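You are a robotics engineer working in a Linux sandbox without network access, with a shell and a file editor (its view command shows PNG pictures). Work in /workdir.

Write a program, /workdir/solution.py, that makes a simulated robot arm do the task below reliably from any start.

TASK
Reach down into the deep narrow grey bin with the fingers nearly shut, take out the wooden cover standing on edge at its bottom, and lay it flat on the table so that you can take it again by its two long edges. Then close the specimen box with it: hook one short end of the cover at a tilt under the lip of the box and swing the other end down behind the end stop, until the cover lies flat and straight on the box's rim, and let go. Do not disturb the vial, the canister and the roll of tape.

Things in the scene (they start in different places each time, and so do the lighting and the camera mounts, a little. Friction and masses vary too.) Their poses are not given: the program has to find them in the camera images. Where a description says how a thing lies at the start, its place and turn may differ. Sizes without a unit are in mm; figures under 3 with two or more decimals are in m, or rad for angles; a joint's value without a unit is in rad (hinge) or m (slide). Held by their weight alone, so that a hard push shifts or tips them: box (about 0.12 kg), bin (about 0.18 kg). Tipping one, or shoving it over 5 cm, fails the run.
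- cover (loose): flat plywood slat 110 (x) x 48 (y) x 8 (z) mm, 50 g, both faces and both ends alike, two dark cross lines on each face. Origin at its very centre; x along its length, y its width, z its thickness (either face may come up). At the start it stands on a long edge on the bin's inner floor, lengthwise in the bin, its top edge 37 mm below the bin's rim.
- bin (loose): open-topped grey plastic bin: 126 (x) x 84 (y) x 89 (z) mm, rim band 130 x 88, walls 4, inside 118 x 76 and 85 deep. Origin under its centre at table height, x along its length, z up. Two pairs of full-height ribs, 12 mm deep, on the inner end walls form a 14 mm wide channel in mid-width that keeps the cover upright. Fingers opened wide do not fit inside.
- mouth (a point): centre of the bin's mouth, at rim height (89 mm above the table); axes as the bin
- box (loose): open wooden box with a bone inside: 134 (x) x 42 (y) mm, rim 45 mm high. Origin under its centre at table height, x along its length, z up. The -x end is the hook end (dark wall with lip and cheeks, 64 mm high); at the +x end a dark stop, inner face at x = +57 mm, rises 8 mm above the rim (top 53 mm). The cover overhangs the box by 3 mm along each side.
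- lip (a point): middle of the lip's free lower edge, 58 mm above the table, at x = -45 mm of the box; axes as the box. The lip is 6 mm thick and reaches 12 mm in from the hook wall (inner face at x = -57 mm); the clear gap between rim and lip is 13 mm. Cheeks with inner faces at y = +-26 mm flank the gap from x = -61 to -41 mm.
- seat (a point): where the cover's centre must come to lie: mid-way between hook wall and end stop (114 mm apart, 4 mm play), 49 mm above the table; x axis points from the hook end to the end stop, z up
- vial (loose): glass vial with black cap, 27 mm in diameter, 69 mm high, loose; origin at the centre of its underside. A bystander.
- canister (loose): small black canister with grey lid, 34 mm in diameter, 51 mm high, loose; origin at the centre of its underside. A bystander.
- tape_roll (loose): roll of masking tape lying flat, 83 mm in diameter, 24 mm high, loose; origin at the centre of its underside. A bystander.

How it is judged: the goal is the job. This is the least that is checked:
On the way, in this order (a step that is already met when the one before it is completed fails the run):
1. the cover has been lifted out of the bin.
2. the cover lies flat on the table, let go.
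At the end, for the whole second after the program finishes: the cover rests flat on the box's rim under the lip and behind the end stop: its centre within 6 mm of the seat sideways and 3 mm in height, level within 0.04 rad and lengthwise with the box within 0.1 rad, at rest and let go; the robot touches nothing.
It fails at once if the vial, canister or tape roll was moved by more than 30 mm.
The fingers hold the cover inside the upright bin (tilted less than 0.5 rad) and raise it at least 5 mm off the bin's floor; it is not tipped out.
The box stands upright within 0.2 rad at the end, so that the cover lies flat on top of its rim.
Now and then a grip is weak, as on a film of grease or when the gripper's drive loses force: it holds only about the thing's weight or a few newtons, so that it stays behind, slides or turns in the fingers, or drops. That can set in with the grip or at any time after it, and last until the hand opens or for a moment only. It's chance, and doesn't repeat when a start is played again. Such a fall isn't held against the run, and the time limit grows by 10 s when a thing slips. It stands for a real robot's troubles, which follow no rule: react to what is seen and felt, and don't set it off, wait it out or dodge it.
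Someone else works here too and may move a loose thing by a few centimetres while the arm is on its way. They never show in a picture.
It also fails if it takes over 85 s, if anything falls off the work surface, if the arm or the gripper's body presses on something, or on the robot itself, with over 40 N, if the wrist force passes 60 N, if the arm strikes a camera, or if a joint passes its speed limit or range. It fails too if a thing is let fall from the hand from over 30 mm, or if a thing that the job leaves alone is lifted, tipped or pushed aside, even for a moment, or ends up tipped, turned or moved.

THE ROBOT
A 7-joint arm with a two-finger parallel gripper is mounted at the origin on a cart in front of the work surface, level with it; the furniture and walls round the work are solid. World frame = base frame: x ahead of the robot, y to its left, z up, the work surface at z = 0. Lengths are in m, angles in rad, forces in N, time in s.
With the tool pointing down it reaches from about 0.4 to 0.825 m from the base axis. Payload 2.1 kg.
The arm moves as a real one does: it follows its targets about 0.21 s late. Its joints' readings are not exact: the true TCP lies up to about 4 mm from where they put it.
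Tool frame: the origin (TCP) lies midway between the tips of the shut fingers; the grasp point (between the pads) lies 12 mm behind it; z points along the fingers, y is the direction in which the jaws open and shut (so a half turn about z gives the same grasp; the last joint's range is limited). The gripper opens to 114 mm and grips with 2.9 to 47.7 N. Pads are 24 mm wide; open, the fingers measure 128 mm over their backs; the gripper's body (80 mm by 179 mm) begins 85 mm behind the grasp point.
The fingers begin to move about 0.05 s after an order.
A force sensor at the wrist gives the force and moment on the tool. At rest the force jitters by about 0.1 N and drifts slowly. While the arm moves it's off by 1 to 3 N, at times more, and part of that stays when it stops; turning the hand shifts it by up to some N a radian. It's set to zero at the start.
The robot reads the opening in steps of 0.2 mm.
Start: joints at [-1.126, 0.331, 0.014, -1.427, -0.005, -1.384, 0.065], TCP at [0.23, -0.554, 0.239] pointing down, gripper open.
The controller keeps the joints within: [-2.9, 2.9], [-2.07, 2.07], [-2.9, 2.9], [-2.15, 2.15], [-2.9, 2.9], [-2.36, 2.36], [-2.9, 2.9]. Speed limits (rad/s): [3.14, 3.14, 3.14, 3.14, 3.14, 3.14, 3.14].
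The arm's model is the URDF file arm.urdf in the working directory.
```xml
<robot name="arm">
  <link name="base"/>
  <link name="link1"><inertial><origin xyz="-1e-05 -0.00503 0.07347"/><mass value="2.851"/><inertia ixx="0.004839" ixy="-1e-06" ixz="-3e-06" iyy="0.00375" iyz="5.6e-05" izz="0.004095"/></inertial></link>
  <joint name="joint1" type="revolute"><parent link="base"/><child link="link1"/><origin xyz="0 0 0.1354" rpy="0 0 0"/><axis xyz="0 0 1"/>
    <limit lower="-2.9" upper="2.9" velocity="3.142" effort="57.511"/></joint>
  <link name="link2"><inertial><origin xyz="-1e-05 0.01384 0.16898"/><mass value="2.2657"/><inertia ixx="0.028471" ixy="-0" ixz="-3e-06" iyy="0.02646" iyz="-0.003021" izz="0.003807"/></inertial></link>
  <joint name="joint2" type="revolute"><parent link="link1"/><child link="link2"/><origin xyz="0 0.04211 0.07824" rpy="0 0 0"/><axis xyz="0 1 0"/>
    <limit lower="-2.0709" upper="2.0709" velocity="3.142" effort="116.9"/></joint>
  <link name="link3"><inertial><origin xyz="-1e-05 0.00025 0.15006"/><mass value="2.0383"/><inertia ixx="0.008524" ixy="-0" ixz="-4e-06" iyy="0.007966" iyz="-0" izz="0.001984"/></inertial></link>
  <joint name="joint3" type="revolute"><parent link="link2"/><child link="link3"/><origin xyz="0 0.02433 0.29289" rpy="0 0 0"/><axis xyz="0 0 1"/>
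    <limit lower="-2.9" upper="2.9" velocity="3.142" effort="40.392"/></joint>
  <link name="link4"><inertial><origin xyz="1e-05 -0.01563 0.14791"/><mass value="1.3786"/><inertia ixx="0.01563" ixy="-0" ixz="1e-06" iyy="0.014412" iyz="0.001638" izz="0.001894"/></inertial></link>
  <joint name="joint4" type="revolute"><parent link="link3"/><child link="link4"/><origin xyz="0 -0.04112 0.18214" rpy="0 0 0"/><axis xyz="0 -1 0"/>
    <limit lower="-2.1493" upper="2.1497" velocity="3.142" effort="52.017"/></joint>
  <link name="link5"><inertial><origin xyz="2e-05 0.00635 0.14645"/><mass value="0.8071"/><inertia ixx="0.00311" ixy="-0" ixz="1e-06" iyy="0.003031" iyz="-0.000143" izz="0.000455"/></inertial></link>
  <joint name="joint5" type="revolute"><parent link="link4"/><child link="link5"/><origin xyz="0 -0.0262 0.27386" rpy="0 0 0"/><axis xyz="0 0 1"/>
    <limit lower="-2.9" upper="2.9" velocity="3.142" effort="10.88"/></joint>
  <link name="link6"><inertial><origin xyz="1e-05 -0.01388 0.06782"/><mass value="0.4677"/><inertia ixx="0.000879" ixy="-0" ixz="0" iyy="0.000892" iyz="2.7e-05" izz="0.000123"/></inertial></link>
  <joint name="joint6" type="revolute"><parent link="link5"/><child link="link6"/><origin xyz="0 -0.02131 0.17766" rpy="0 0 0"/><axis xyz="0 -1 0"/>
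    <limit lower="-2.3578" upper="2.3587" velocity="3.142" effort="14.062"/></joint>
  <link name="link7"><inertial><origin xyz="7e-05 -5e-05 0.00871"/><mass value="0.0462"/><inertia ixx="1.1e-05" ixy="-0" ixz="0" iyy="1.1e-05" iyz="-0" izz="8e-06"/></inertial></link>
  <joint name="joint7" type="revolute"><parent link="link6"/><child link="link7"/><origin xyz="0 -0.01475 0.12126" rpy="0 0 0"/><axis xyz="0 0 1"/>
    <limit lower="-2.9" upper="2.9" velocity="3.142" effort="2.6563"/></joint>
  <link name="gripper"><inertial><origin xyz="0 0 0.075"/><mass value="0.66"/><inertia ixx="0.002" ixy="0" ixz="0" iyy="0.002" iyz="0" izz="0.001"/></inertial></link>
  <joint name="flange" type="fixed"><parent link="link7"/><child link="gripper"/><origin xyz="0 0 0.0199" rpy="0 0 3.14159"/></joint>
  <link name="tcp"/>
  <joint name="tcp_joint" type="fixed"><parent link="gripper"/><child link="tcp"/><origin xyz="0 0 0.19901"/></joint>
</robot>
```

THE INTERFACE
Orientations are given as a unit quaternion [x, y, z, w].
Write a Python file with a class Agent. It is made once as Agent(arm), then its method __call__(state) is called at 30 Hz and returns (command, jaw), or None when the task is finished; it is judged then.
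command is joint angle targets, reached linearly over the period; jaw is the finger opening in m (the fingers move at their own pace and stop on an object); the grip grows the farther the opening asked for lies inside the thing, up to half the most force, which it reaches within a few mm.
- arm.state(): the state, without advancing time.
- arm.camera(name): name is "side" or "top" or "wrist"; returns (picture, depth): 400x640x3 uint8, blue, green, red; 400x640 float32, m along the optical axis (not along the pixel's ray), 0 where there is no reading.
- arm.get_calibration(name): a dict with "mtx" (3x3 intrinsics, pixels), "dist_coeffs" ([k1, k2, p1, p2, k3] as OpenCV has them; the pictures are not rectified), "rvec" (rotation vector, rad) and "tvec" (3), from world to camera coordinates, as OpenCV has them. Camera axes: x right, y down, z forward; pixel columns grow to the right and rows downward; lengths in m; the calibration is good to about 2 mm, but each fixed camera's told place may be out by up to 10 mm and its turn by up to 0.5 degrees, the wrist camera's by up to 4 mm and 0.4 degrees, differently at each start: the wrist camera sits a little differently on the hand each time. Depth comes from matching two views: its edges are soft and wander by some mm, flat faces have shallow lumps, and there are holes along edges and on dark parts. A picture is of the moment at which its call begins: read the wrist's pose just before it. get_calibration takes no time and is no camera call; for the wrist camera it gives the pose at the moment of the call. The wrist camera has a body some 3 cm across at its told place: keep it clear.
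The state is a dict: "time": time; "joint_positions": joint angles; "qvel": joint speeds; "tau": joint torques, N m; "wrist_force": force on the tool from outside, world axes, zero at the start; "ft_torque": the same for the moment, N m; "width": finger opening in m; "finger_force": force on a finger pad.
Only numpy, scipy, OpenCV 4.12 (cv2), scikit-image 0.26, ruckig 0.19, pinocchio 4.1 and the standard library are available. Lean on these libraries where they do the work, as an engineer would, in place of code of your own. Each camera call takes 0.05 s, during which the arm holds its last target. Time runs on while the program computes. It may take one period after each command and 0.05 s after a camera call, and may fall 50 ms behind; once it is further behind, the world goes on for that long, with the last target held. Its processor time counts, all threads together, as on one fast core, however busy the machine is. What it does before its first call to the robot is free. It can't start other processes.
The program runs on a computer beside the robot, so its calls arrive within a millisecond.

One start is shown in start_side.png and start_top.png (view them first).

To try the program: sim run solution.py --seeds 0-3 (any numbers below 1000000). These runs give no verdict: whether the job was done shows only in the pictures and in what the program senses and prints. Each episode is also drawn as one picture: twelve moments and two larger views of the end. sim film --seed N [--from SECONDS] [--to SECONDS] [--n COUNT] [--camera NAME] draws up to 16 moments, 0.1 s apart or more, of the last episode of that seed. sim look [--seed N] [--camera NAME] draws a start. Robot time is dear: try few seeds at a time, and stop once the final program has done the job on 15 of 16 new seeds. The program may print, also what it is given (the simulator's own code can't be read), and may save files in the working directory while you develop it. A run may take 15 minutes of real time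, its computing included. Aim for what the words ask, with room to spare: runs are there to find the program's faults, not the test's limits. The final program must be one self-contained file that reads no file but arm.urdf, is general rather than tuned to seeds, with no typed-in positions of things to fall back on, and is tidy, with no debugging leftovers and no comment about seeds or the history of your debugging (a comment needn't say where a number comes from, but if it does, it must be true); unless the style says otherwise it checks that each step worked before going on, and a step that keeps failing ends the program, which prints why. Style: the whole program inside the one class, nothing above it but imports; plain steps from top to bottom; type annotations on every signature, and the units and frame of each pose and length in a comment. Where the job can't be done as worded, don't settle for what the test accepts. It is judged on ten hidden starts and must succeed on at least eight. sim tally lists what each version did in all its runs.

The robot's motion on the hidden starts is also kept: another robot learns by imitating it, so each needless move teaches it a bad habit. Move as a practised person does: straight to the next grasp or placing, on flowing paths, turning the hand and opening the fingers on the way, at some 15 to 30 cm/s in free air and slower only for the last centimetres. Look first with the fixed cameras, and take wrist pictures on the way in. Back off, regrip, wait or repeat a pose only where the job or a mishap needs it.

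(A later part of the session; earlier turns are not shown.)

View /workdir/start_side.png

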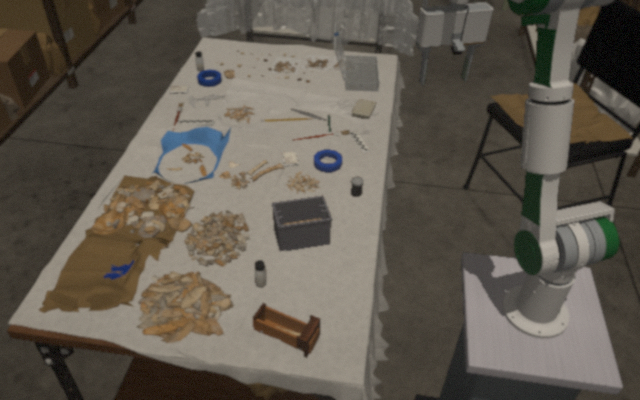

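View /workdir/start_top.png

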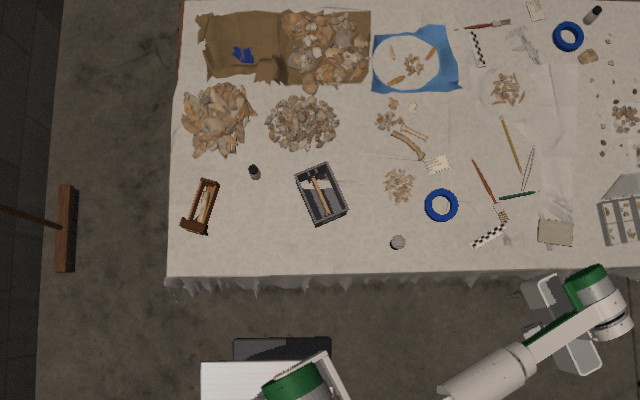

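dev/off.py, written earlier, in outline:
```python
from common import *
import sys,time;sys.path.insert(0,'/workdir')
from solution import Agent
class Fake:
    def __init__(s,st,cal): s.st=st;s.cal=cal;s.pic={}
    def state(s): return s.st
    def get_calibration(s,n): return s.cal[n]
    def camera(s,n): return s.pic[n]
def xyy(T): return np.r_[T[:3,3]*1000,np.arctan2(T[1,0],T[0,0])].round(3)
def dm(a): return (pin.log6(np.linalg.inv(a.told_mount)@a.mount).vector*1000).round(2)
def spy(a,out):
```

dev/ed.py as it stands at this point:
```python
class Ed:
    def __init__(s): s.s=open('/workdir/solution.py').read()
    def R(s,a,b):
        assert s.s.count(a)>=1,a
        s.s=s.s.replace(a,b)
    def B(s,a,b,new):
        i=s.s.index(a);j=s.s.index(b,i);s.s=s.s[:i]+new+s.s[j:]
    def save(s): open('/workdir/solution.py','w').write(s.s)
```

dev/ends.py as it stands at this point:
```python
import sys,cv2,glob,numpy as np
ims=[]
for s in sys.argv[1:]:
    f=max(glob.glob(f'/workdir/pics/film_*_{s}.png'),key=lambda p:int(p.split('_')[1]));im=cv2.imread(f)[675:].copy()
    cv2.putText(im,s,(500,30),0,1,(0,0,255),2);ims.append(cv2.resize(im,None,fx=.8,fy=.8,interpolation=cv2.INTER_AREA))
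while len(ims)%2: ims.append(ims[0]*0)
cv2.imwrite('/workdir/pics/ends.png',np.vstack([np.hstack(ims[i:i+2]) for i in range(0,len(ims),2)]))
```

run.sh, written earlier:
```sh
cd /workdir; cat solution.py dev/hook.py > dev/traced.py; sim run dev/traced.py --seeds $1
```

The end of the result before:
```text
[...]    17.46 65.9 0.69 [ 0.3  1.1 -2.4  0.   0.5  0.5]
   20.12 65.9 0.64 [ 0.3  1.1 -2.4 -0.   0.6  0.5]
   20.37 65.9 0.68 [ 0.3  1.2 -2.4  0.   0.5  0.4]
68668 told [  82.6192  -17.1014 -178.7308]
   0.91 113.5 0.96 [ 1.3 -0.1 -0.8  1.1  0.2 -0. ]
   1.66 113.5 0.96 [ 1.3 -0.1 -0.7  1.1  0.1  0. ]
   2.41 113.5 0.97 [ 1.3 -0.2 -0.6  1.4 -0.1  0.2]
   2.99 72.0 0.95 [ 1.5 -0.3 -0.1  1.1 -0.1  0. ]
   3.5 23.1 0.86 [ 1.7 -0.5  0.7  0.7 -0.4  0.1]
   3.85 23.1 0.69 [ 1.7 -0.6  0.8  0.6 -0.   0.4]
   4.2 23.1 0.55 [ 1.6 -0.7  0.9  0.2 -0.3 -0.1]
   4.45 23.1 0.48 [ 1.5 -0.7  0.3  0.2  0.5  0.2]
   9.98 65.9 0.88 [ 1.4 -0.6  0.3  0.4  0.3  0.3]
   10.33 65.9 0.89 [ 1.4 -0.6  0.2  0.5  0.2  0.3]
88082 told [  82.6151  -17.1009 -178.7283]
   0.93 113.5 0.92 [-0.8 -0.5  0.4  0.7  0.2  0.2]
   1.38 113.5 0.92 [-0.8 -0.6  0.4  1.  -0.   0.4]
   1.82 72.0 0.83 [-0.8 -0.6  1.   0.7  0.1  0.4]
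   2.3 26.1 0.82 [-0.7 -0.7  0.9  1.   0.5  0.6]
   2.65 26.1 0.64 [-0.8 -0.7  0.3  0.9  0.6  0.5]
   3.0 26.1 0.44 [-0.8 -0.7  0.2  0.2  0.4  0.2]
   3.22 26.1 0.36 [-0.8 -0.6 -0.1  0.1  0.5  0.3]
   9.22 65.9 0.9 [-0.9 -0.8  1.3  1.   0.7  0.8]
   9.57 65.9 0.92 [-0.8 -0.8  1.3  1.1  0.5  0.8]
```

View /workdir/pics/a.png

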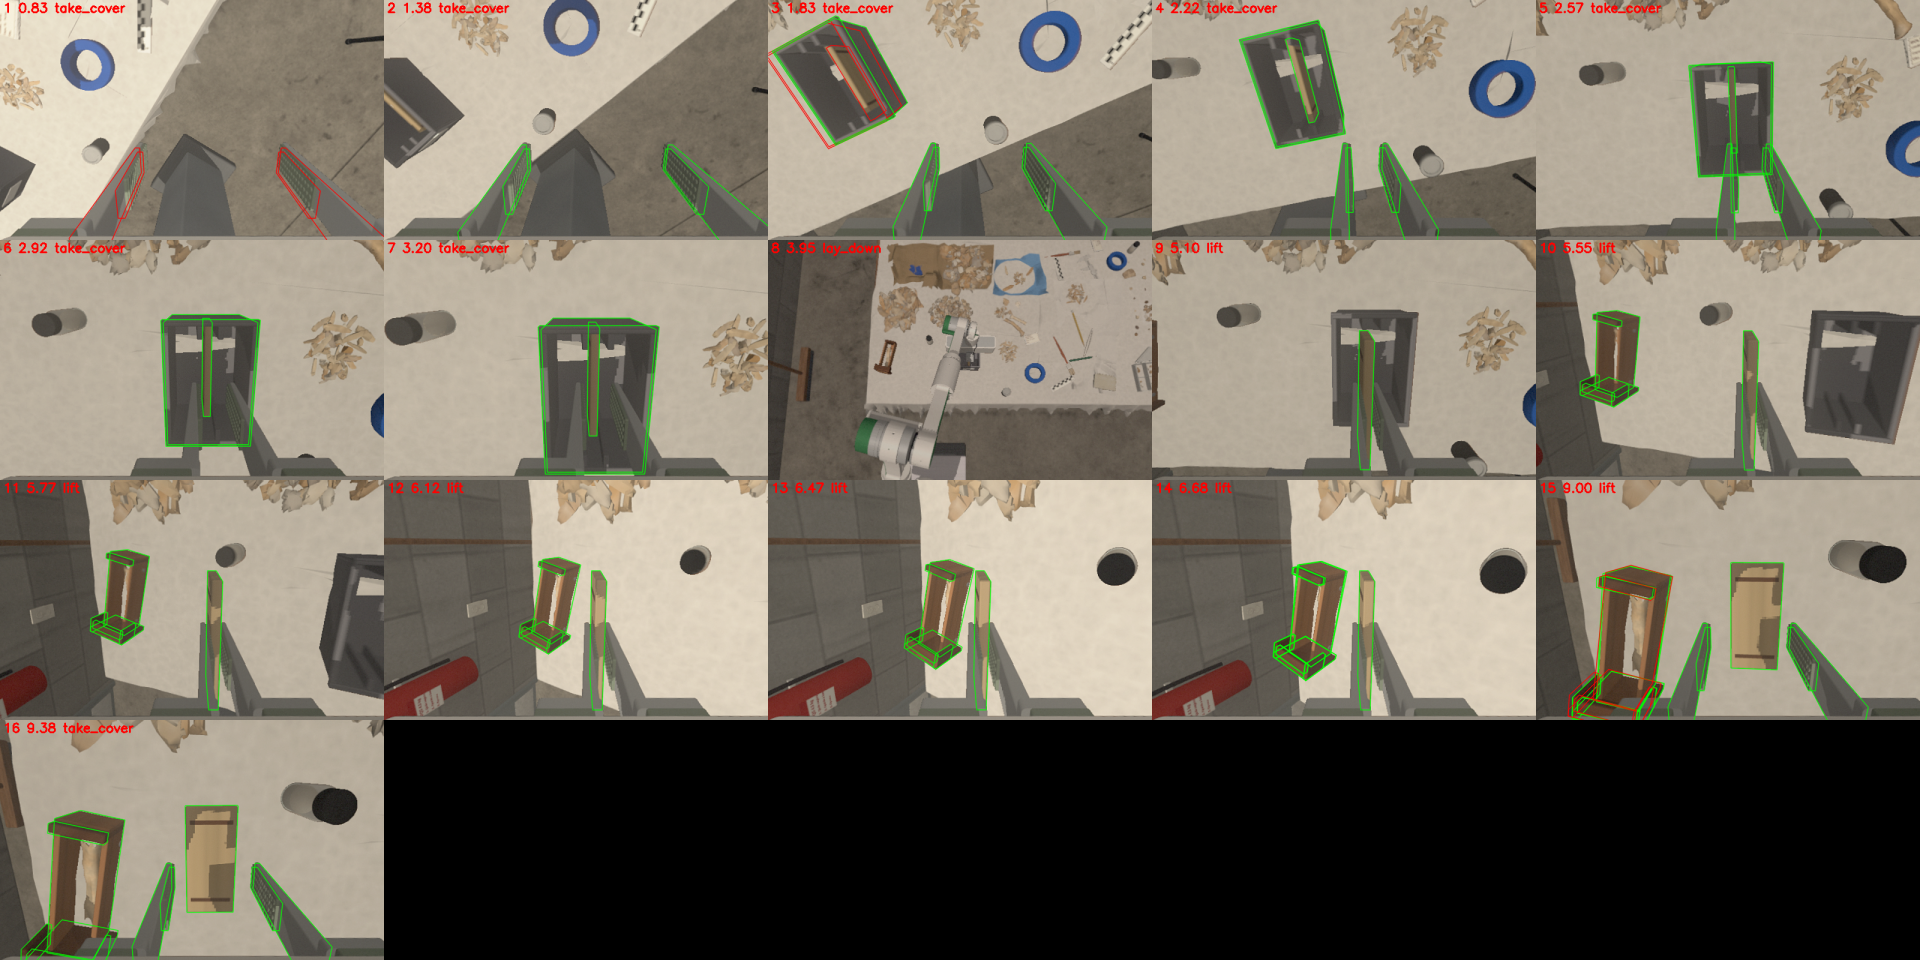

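```bash
cd /workdir && cat > dev/zb.py <<'E'
from off import *
for tag in '85919 93463 68668 88082 84294 12377 85368 55919'.split():
    log,pics,ev=load(tag);w=[p for p in pics if p['n']=='wrist']
    arm=Fake(w[0]['s'],{'wrist':w[0]['c'],'top':pics[0]['c']});a=Agent(arm)
    print(tag,'fx',w[0]['c']['mtx'][0,0].round(1),w[0]['c']['dist_coeffs'].round(3))
    n=0
    for p in w:
        c=p['after']['cover']
        if p['after']['held'] is None and c[2,3]<.01 and abs(c[2,2])>.99 and fk(p['s']['joint_positions'])[2,3]<.07 and n<3:
            n+=1
            arm.st=a.state=p['s'];arm.pic['wrist']=(p['im'],p['z']);a.mount=p['mount'];a.box=p['after']['box'];a.table=p['table'];a.jaw=p['s']['width']
            v=a.look('wrist');f,q=a.fit_cover(v,c)
            corners=a.solid(a.COVER_BLOCKS)[0];corners[corners[:,2]*c[2,2]<0,2]=0
            g,q2=a.fit(v,[corners],c,(.004,.004,.004,.003,.003,.04),a.woodier)
            sh=[T for parts,T,q in p['fits'] if len(parts)==4]
            mz=pin.log6(np.linalg.inv(sh[0])).vector[2]*1000 if sh else np.nan
            # depth on the fingers against the model
            i=[k for k,(s,_,_) in enumerate(log) if s['time']>p['s']['time'] and s['finger_force']>15][0]
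            print('  t',round(p['s']['time'],1),'z both %.1f sil %.1f'%(f[2,3]*1000,g[2,3]*1000),'table %.1f'%(a.table*1000),'mount used %.1f fit %.1f'%(dm(a)[2],mz),'| grip z %.1f width %.1f Fz %.1f'%(fk(log[i+3][0]['joint_positions'])[2,3]*1000,log[i+3][0]['width']*1000,log[i+4][0]['wrist_force'][2]))
E
python3 dev/zb.py
```

```text
85919 fx 379.5 [-0.081  0.     0.     0.     0.   ]
  t 9.0 z both -2.4 sil -2.8 table -6.3 mount used -1.0 fit -3.5 | grip z -2.1 width 47.8 Fz 4.2
  t 9.4 z both -1.1 sil -1.9 table -5.0 mount used -2.2 fit -3.6 | grip z -2.1 width 47.8 Fz 4.2
93463 fx 379.5 [-0.081  0.     0.     0.     0.   ]
  t 8.9 z both 0.6 sil 0.3 table -3.5 mount used -2.3 fit -2.5 | grip z -1.9 width 47.8 Fz 7.0
  t 9.3 z both 0.6 sil 0.3 table -3.5 mount used -2.3 fit -2.4 | grip z -1.9 width 47.8 Fz 7.0
  t 14.6 z both 0.2 sil 0.2 table -3.8 mount used -2.4 fit -2.4 | grip z -2.0 width 47.8 Fz 3.8
68668 fx 379.5 [-0.081  0.     0.     0.     0.   ]
  t 10.0 z both 3.3 sil 2.3 table -0.7 mount used -0.4 fit 0.3 | grip z 3.5 width 46.8 Fz 0.6
  t 10.3 z both 3.2 sil 2.1 table -0.8 mount used -0.3 fit 0.2 | grip z 3.5 width 46.8 Fz 0.6
88082 fx 379.5 [-0.081  0.     0.     0.     0.   ]
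  t 9.2 z both 3.7 sil 2.8 table -0.3 mount used 0.5 fit 1.3 | grip z 1.3 width 47.5 Fz 1.0
  t 9.6 z both 3.5 sil 2.7 table -0.4 mount used 0.7 fit 1.3 | grip z 1.3 width 47.5 Fz 1.0
84294 fx 379.5 [-0.081  0.     0.     0.     0.   ]
  t 10.0 z both 3.5 sil 0.0 table -0.6 mount used -1.6 fit -0.8 | grip z 1.0 width 47.5 Fz 0.6
  t 10.4 z both 3.2 sil 1.3 table -0.6 mount used -1.4 fit -0.8 | grip z 1.0 width 47.5 Fz 0.6
  t 16.2 z both 3.0 sil 0.8 table -0.8 mount used -1.2 fit -0.8 | grip z 0.7 width 47.5 Fz 1.3
12377 fx 379.5 [-0.081  0.     0.     0.     0.   ]
  t 10.1 z both 1.5 sil 2.0 table -2.3 mount used -1.0 fit -0.1 | grip z -0.9 width 47.8 Fz 1.2
85368 fx 379.5 [-0.081  0.     0.     0.     0.   ]
  t 8.3 z both 2.8 sil 1.2 table -1.1 mount used -2.1 fit -1.5 | grip z 0.5 width 47.5 Fz 0.9
55919 fx 379.5 [-0.081  0.     0.     0.     0.   ]
  t 9.8 z both 3.2 sil 2.3 table -0.9 mount used 0.1 fit 0.5 | grip z 0.7 width 47.5 Fz 0.8
```

```bash
cd /workdir && python3 - <<'E'
import sys;sys.path.insert(0,'dev')
from ed import Ed
e=Ed()
e.R('''            return grasp @ self.pose(z=-max(back, 0.035))
''','''            return grasp @ self.pose(z=-max(back, 0.035))

        def at_cover() -> np.ndarray:
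            grasp = self.cover @ grip.pose
            table = self.table / 2  # m, world z: midway between what the camera and the joint readings make of it
            return self.pose(z=max(table + self.TIP_GAP - grasp[2, 3], 0)) @ grasp
''')
e.R('''        speed = self.MEDIUM if from_overhead else 0.1  # m/s
        yield from self.close_in(lambda: self.cover @ grip.pose, watch, speed, near=0.02)''',
'''        yield from self.close_in(at_cover, watch, self.MEDIUM if from_overhead else 0.1, near=0.02)''')
e.save()
E
sim film --seed 201 --from 3 --to 12 --n 16 --camera wrist; sim film --seed 200 --from 3 --to 12 --n 16 --camera wrist
```

```text
picture: /workdir/pics/part_3_201.png
picture: /workdir/pics/part_4_200.png
```

View /workdir/pics/part_3_201.png

View /workdir/pics/part_4_200.png

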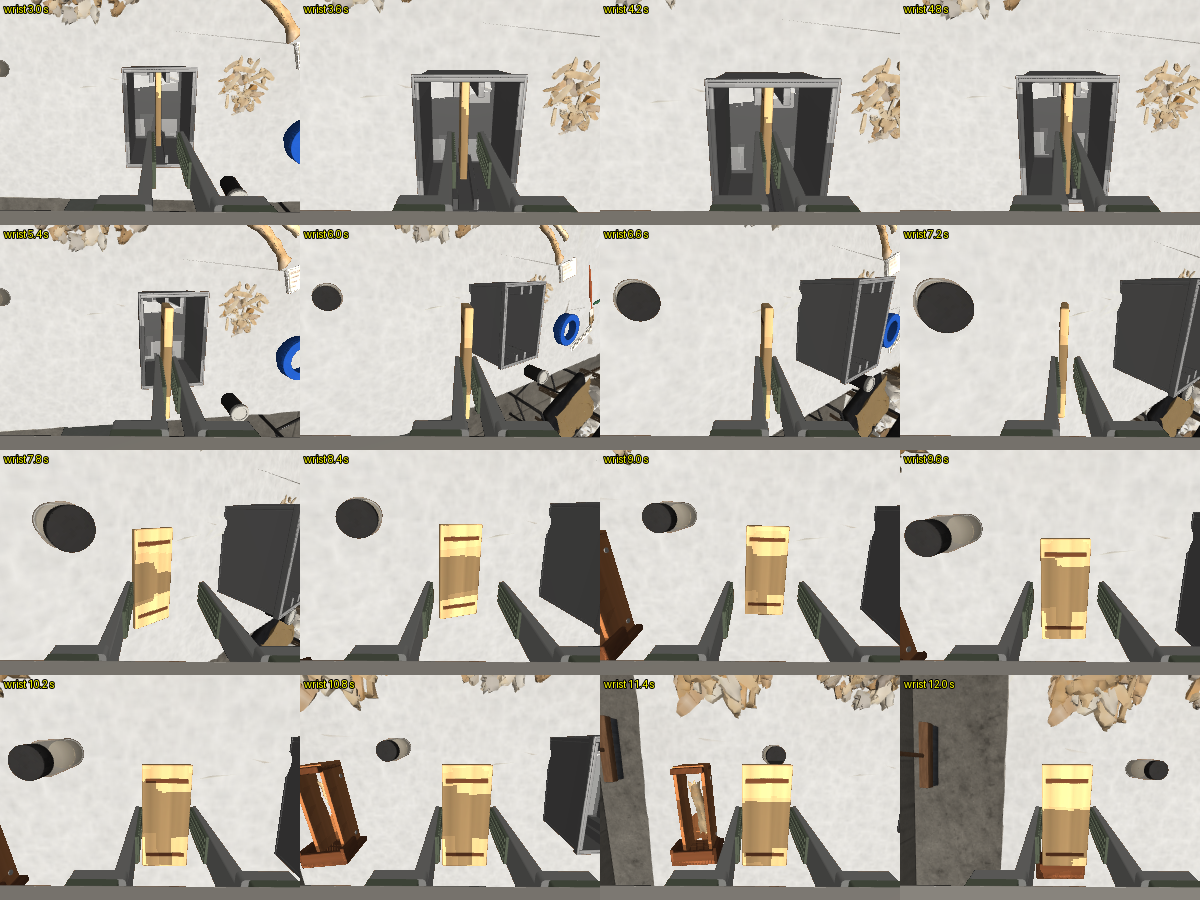

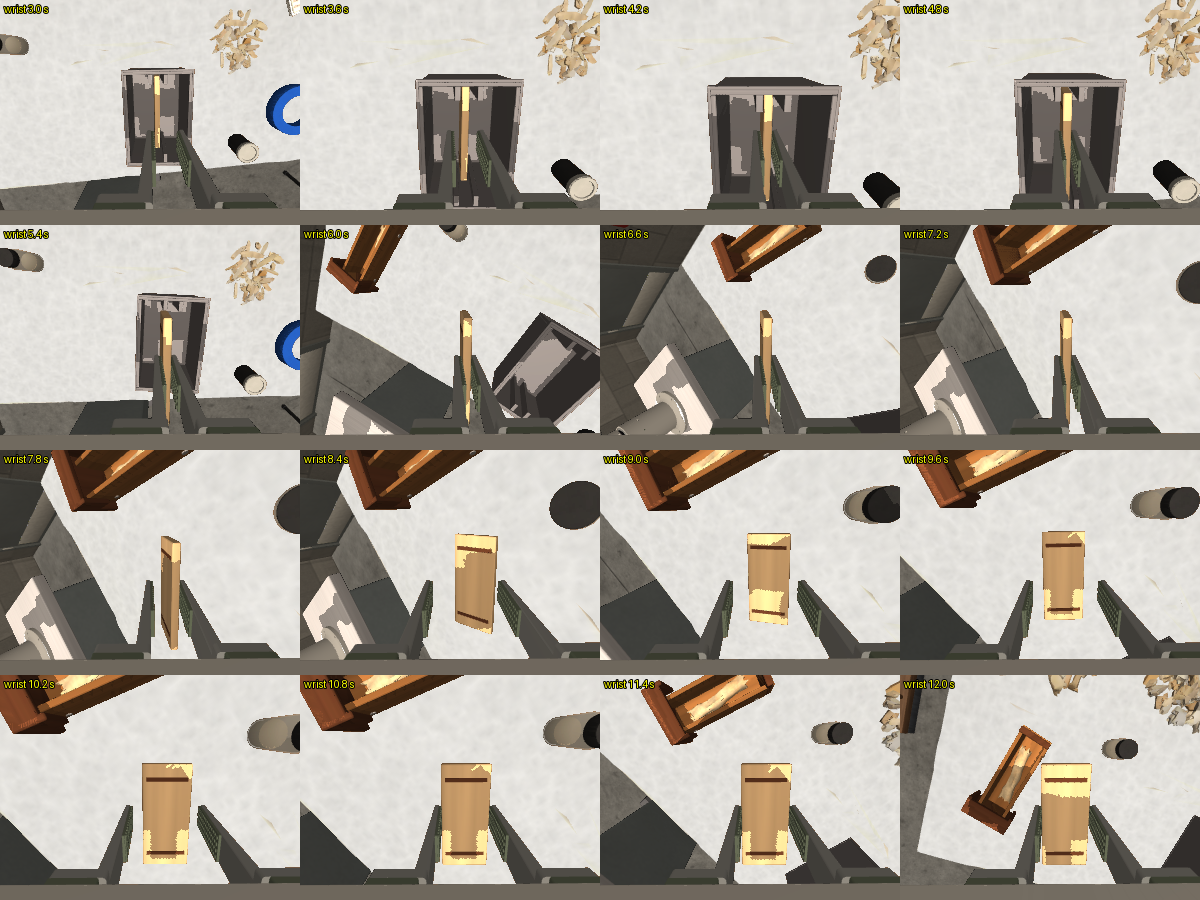

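```bash
cd /workdir && python3 -m pyflakes solution.py; md5sum solution.py; sim run solution.py --seeds 300-303 | grep -v drawn; python3 dev/ends.py 300 301 302 303; sim tally | tail -1
```

View /workdir/pics/ends.png

```text
9261b6cbf8e7a17527ed741564e13d4e  solution.py
seed 300: ran (21.12 s, 3.55 s of it while the program computed)
  peaks (forces smoothed over 0.04 s; joint_speed as a share of its limit): {'wrist_N': 1.94, 'joint_speed': 0.57}; upsets: ['box was moved 15 mm at 10.4 s']
  printed:
    The box is closed.
seed 301: ran (17.84 s, 0.59 s of it while the program computed)
  peaks (forces smoothed over 0.04 s; joint_speed as a share of its limit): {'wrist_N': 2.33, 'joint_speed': 0.71}; upsets: ['box was moved 23 mm at 2.2 s']
  printed:
    The box is closed.
seed 302: ran (20.06 s, 2.91 s of it while the program computed)
  peaks (forces smoothed over 0.04 s; joint_speed as a share of its limit): {'wrist_N': 1.65, 'joint_speed': 0.55}; upsets: ['box was moved 35 mm at 4.6 s']
  printed:
    The box is closed.
seed 303: ran (22.04 s, 2.73 s of it while the program computed)
  peaks (forces smoothed over 0.04 s; joint_speed as a share of its limit): {'wrist_N': 3.36, 'joint_speed': 0.36}
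  printed:
    9.2 s, lay_out: things have shifted at close quarters
    The box is closed.
4 run
version 12, solution.py as it stands: 4 runs, on seeds 300-303; peak wrist force 3 N, highest fall 1 mm, largest shift of a thing to be left alone 0 mm
```

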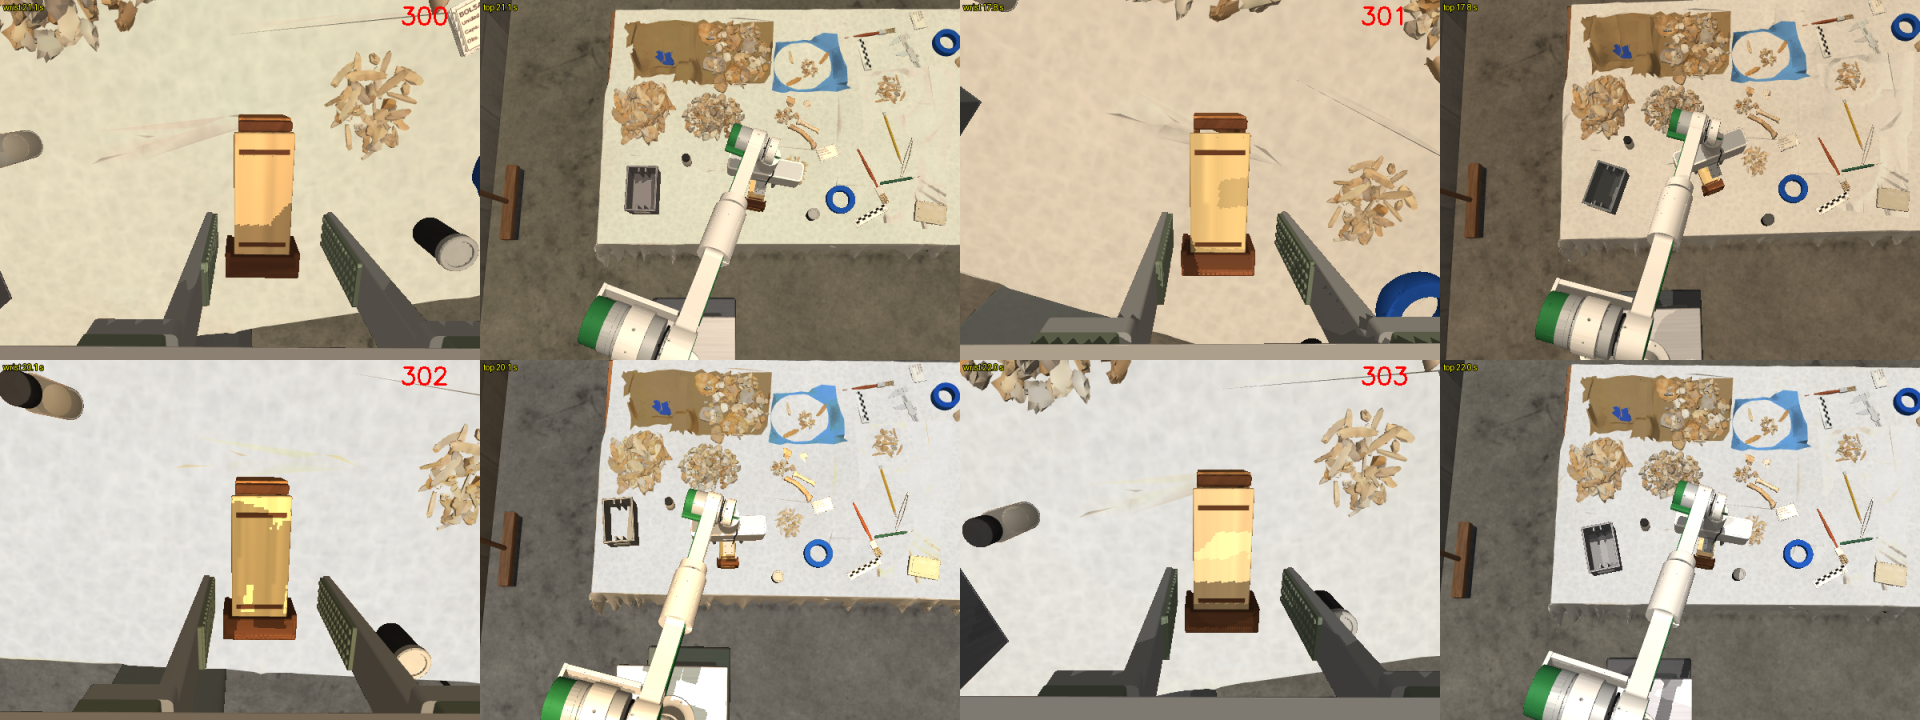

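```bash
cd /workdir && sim film --seed 303 --from 6.5 --to 12.5 --n 16 --camera wrist; cat > dev/timing.py <<'E'

import time, resource, os, threading
Base = Agent
class Agent(Base):
    def __init__(s,arm):
        super().__init__(arm);s.rows=[]
    def __call__(s,st):
        r0=resource.getrusage(0);c=time.process_time();t=time.thread_time();w=time.perf_counter()
        r=super().__call__(st)
        r1=resource.getrusage(0);c=time.process_time()-c
        if c>.02: s.rows.append(f"t{st['time']:.2f} cpu{c*1000:.0f} main{(time.thread_time()-t)*1000:.0f} sys{(r1.ru_stime-r0.ru_stime)*1000:.0f} flt{r1.ru_minflt-r0.ru_minflt}")
        if st['time']>3.2:
            print(' | '.join(s.rows));print({k:v for k,v in os.environ.items() if 'THREAD' in k});return None
        return r
E
cat solution.py dev/timing.py > dev/timed.py; sim run dev/timed.py --seeds 300-303 | grep -v drawn
```

View /workdir/pics/part_5_303.png

```text
picture: /workdir/pics/part_5_303.png
seed 300: ran (4.64 s, 0.34 s of it while the program computed)
  peaks (forces smoothed over 0.04 s; joint_speed as a share of its limit): {'wrist_N': 2.02, 'joint_speed': 0.2}
  printed:
    t0.00 cpu149 main149 sys8 flt6218 | t0.84 cpu90 main90 sys16 flt3550 | t1.59 cpu67 main67 sys3 flt2469 | t2.21 cpu77 main77 sys16 flt2660 | t2.66 cpu1236 main1236 sys1127 flt2472 | t3.21 cpu781 main781 sys721 flt2473
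    {'OPENBLAS_NUM_THREADS': '1', 'OPENCV_FOR_THREADS_NUM': '1', 'OMP_NUM_THREADS': '1'}
seed 301: ran (4.52 s, 0.08 s of it while the program computed)
  peaks (forces smoothed over 0.04 s; joint_speed as a share of its limit): {'wrist_N': 1.67, 'joint_speed': 0.2}; upsets: ['box was moved 23 mm at 1.8 s']
  printed:
    t0.00 cpu144 main144 sys16 flt5569 | t0.83 cpu61 main61 sys2 flt1876 | t1.58 cpu42 main42 sys0 flt1663 | t2.13 cpu65 main65 sys3 flt1780 | t2.58 cpu51 main51 sys0 flt2009 | t2.97 cpu53 main53 sys13 flt2363
    {'OPENBLAS_NUM_THREADS': '1', 'OPENCV_FOR_THREADS_NUM': '1', 'OMP_NUM_THREADS': '1'}
seed 302: ran (4.51 s, 0.19 s of it while the program computed)
  peaks (forces smoothed over 0.04 s; joint_speed as a share of its limit): {'wrist_N': 1.39, 'joint_speed': 0.2}; upsets: ['box was moved 35 mm at 2.0 s']
  printed:
    t0.00 cpu208 main208 sys7 flt5963 | t0.88 cpu53 main53 sys3 flt1981 | t1.63 cpu684 main684 sys608 flt1474 | t2.44 cpu100 main100 sys11 flt1473 | t2.99 cpu64 main64 sys3 flt1446
    {'OPENBLAS_NUM_THREADS': '1', 'OPENCV_FOR_THREADS_NUM': '1', 'OMP_NUM_THREADS': '1'}
seed 303: ran (4.58 s)
  peaks (forces smoothed over 0.04 s; joint_speed as a share of its limit): {'wrist_N': 1.71, 'joint_speed': 0.2}
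  printed:
    t0.00 cpu147 main147 sys8 flt5557 | t0.75 cpu59 main59 sys4 flt3683 | t1.50 cpu63 main63 sys4 flt2222 | t2.05 cpu44 main44 sys8 flt2407 | t2.50 cpu70 main70 sys0 flt2304 | t2.88 cpu54 main54 sys4 flt2119 | t3.23 cpu67 main67 sys8 flt2218
    {'OPENBLAS_NUM_THREADS': '1', 'OPENCV_FOR_THREADS_NUM': '1', 'OMP_NUM_THREADS': '1'}
4 run
```

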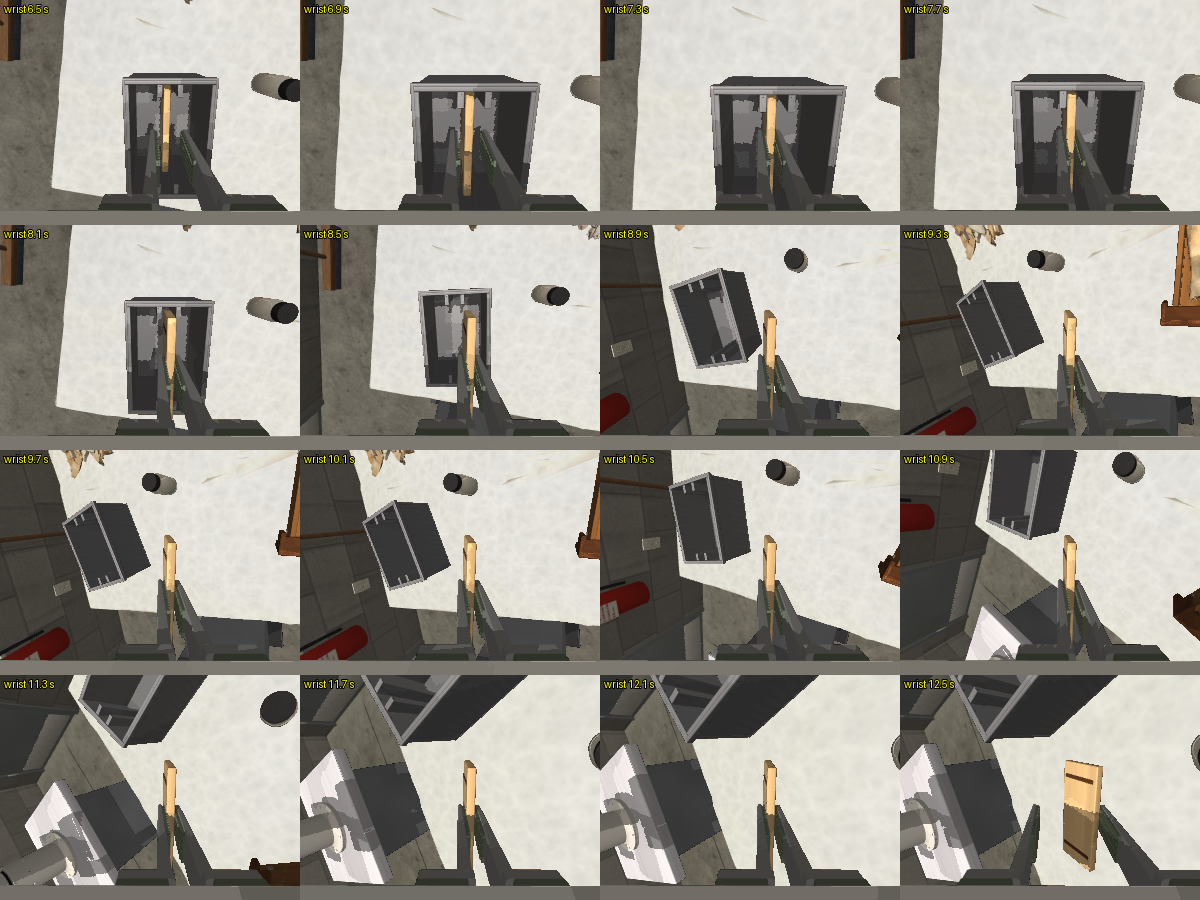

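```bash
cd /workdir && python3 - <<'E'
import sys;sys.path.insert(0,'dev')
from ed import Ed
e=Ed()
e.R('''        cv2.setNumThreads(1)
''','''        cv2.setNumThreads(1)
        for _ in range(2):
            np.ones(30_000_000, np.uint8)  # leaves the allocator a pool, so that no picture waits for fresh memory
''')
e.save()
E
cat solution.py dev/timing.py > dev/timed.py; sim run dev/timed.py --seeds 300-301 | grep -v drawn; bash dev/run.sh 303
```

```text
seed 300: ran (4.53 s, 0.07 s of it while the program computed)
  peaks (forces smoothed over 0.04 s; joint_speed as a share of its limit): {'wrist_N': 1.33, 'joint_speed': 0.2}
  printed:
    t0.00 cpu229 main229 sys1 flt134 | t0.82 cpu57 main57 sys0 flt19 | t1.57 cpu63 main63 sys2 flt5 | t2.18 cpu59 main59 sys2 flt5 | t2.63 cpu75 main75 sys0 flt3 | t3.02 cpu73 main73 sys0 flt5
    {'OPENBLAS_NUM_THREADS': '1', 'OPENCV_FOR_THREADS_NUM': '1', 'OMP_NUM_THREADS': '1'}
seed 301: ran (4.52 s, 0.05 s of it while the program computed)
  peaks (forces smoothed over 0.04 s; joint_speed as a share of its limit): {'wrist_N': 1.66, 'joint_speed': 0.2}; upsets: ['box was moved 23 mm at 1.8 s']
  printed:
    t0.00 cpu159 main159 sys0 flt134 | t0.80 cpu58 main58 sys1 flt21 | t1.55 cpu40 main40 sys0 flt1 | t2.10 cpu54 main54 sys4 flt6 | t2.55 cpu47 main47 sys0 flt3 | t2.93 cpu81 main81 sys0 flt5
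    {'OPENBLAS_NUM_THREADS': '1', 'OPENCV_FOR_THREADS_NUM': '1', 'OMP_NUM_THREADS': '1'}
2 run
seed 303: ran (17.85 s, 0.15 s of it while the program computed)
  peaks (forces smoothed over 0.04 s; joint_speed as a share of its limit): {'wrist_N': 1.72, 'joint_speed': 0.52}
  printed:
    The box is closed.
    00485 0.0:take_cover 4.7:lay_down 4.7:lift 9.5:take_cover 10.6:carry_to_box 10.6:lift 13.7:hook_and_swing 15.5:let_go
    seat mm [-0.5 -0.  -0.5] tilt [0.004 0.007] yaw 0.001 mount [-1.2  1.3 -0.6 -0.6 -1.1 -0.2]
seed 303 drawn, picture: /workdir/pics/film_55_303.png
1 run
```

```bash
cd /workdir && cat > dev/clr.py <<'E'
from off import *
ims=[]
for tag in sys.argv[1:]:
    log,pics,ev=load(tag);w=[p for p in pics if p['n']=='wrist']
    arm=Fake(w[0]['s'],{'wrist':w[0]['c'],'top':pics[0]['c']});a=Agent(arm);site=None;o=[]
    for i,p in enumerate(pics):
        arm.st=a.state=p['s'];arm.cal[p['n']]=p['c'];arm.pic[p['n']]=(p['im'],p['z']);a.mount=p['mount'];a.held=p['after']['held'];a.jaw=p['s']['width']
        a.look(p['n'])
        if 'site' in p: site,side=p['site'];o.append('new')
        if site is not None:
            if a.held is None: break
            o.append(round(float(a.clearance(a.room(),site[None,:2,3],a.yaw(site),side)[0])*1000))
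            if tag==sys.argv[1]:
                im=col(np.nan_to_num(a.heights),0,.1);im[a.heights==0]=200;im[np.isnan(a.heights)]=0;im=cv2.resize(im,None,fx=4,fy=4,interpolation=0)
                for T,b in((site,(-55,55,-36,36,0,0)),(a.drawn_back(site,side),(-40,40,-90,90,-185,-97))):
                    P=a.move(T,a.solid([b])[0]);u=np.int32(((P[:,:2]-a.MAP_CORNER)/a.CELL*4+2)[:,::-1]);cv2.polylines(im,[cv2.convexHull(u)],True,(255,0,255))
                ims.append(im[::-1,::-1][200:620,300:850])
    print(tag,xyy(site),side,o)
cv2.imwrite('pics/a.png',tile(ims,3))
E
python3 dev/clr.py 00485 85919 68668 88082 84294 93463
```

View /workdir/pics/a.png

```text
00485 [464.    -52.      0.      1.096] -1 ['new', 31, 15, 15, 17, 17]
85919 [548.     68.      0.      0.007] -1 ['new', 15, 8, 8, 11, 11, 9, 9]
68668 [440.     44.      0.      0.618] -1 ['new', 31, 16, 31, 32, 32]
88082 [512.     44.      0.     -0.235] -1 ['new', 21, 19, 23, 23, 23, 23]
84294 [500.     -4.      0.     -0.251] -1 ['new', 39, 39, 39, 39, 17]
93463 [440.    -40.      0.     -0.871] 1 ['new', 28, 26, 28, 28, 28]
```

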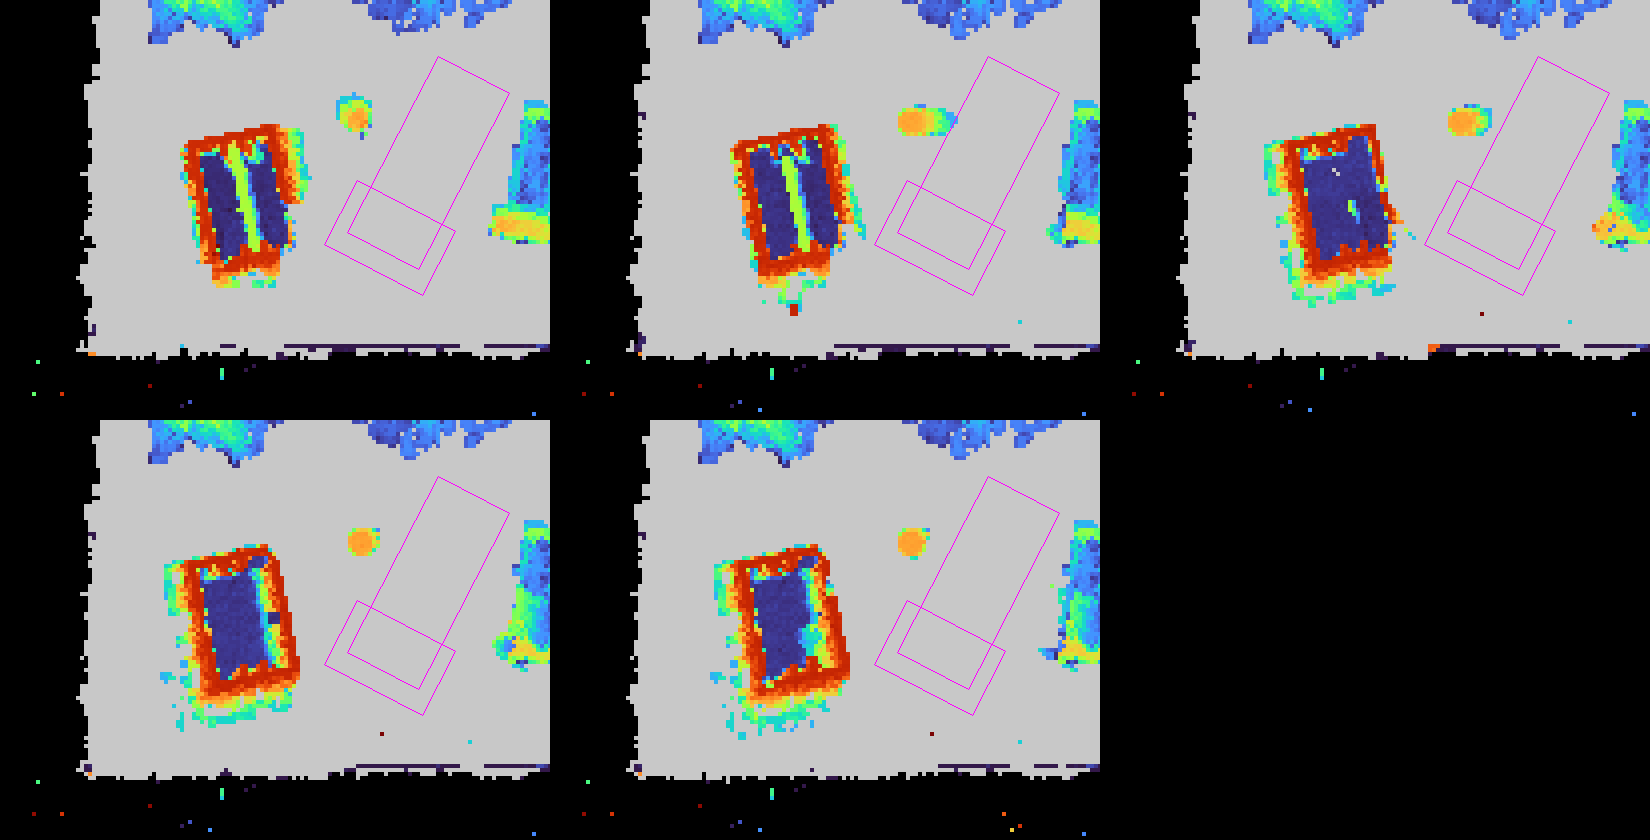

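```bash
cd /workdir && python3 - <<'E'
import sys;sys.path.insert(0,'dev')
from ed import Ed
e=Ed()
e.R('''        self.heights[seen] = tops[seen]
''','''
        # Soft depth edges leave thin streaks behind tall things, which must not spoil cloth known to be bare.
        thin = cv2.morphologyEx(np.uint8(tops > 0), cv2.MORPH_TOPHAT, np.ones((3, 3), np.uint8)) > 0
        seen &= ~(thin & (tops > self.TIER) & (self.heights == 0))
        self.heights[seen] = tops[seen]
''')
e.save()
E
python3 dev/clr.py 00485 85919 68668 88082 84294 93463
```

View /workdir/pics/a.png

```text
00485 [464.    -52.      0.      1.096] -1 ['new', 31, 15, 15, 17, 17]
85919 [548.     68.      0.      0.007] -1 ['new', 15, 8, 8, 11, 11, 9, 9]
68668 [440.     44.      0.      0.618] -1 ['new', 31, 20, 31, 32, 32]
88082 [512.     44.      0.     -0.235] -1 ['new', 21, 19, 23, 23, 23, 23]
84294 [500.     -4.      0.     -0.251] -1 ['new', 39, 39, 39, 39, 24]
93463 [440.    -40.      0.     -0.871] 1 ['new', 28, 26, 28, 28, 28]
```

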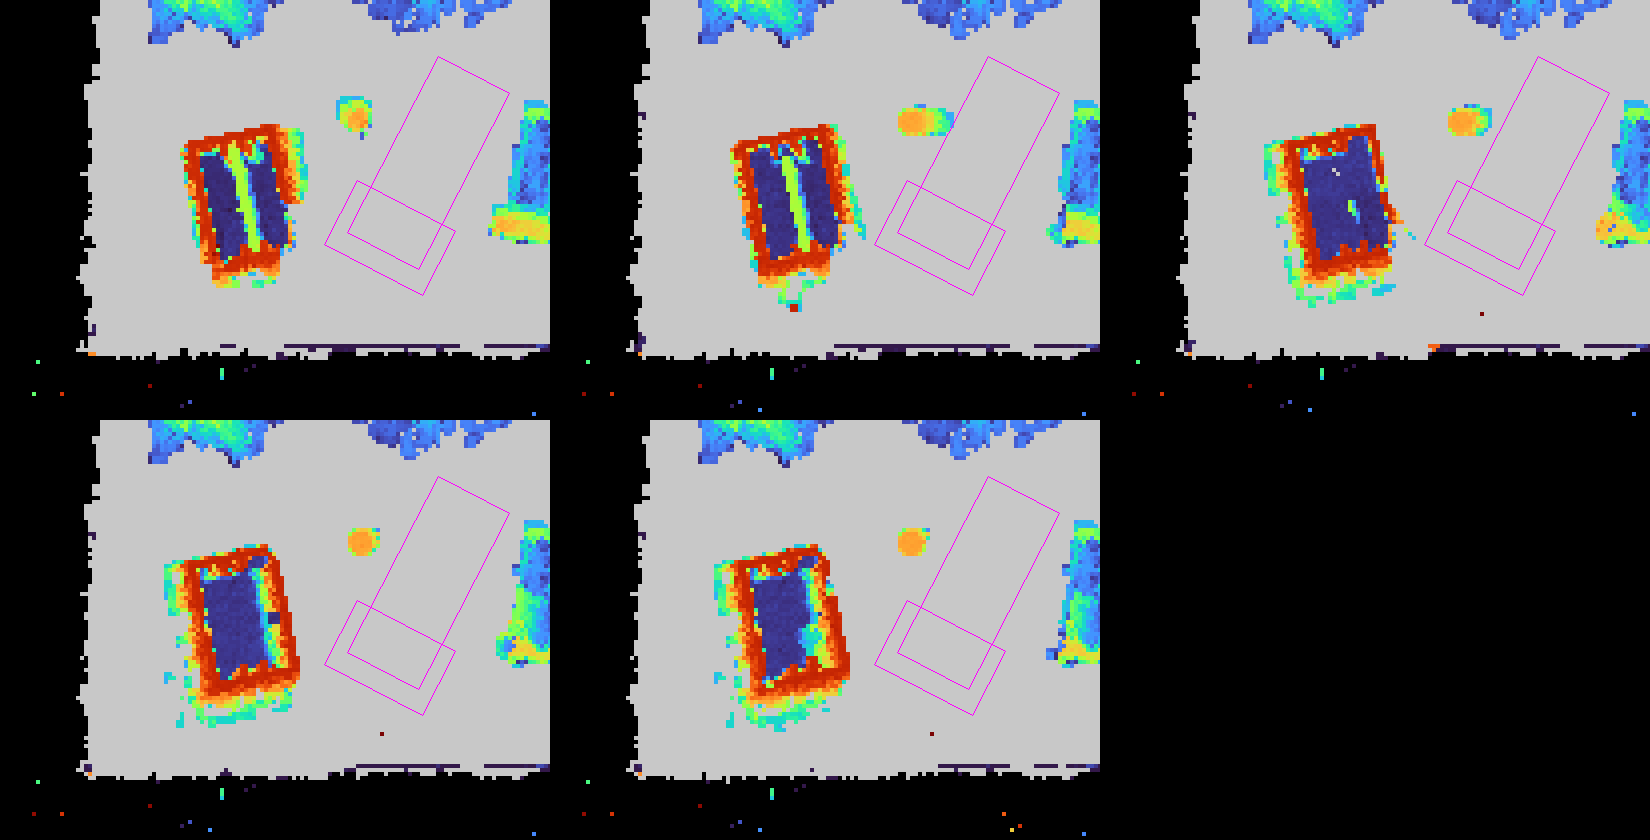

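```bash
cd /workdir && sed -i 's/thin = cv2.morphologyEx(np.uint8(tops > 0), /thin = cv2.morphologyEx(np.uint8(view.heights > 0), /' solution.py && python3 dev/clr.py 85919 00485 68668 88082 84294 93463
```

View /workdir/pics/a.png

```text
85919 [548.     68.      0.      0.007] -1 ['new', 15, 8, 8, 11, 11, 9, 11]
00485 [464.    -52.      0.      1.096] -1 ['new', 31, 15, 19, 22, 26]
68668 [440.     44.      0.      0.618] -1 ['new', 34, 20, 34, 32, 32]
88082 [512.     44.      0.     -0.235] -1 ['new', 21, 19, 23, 23, 23, 23]
84294 [500.     -4.      0.     -0.251] -1 ['new', 39, 39, 39, 39, 37]
93463 [440.    -40.      0.     -0.871] 1 ['new', 28, 27, 28, 28, 28]
```

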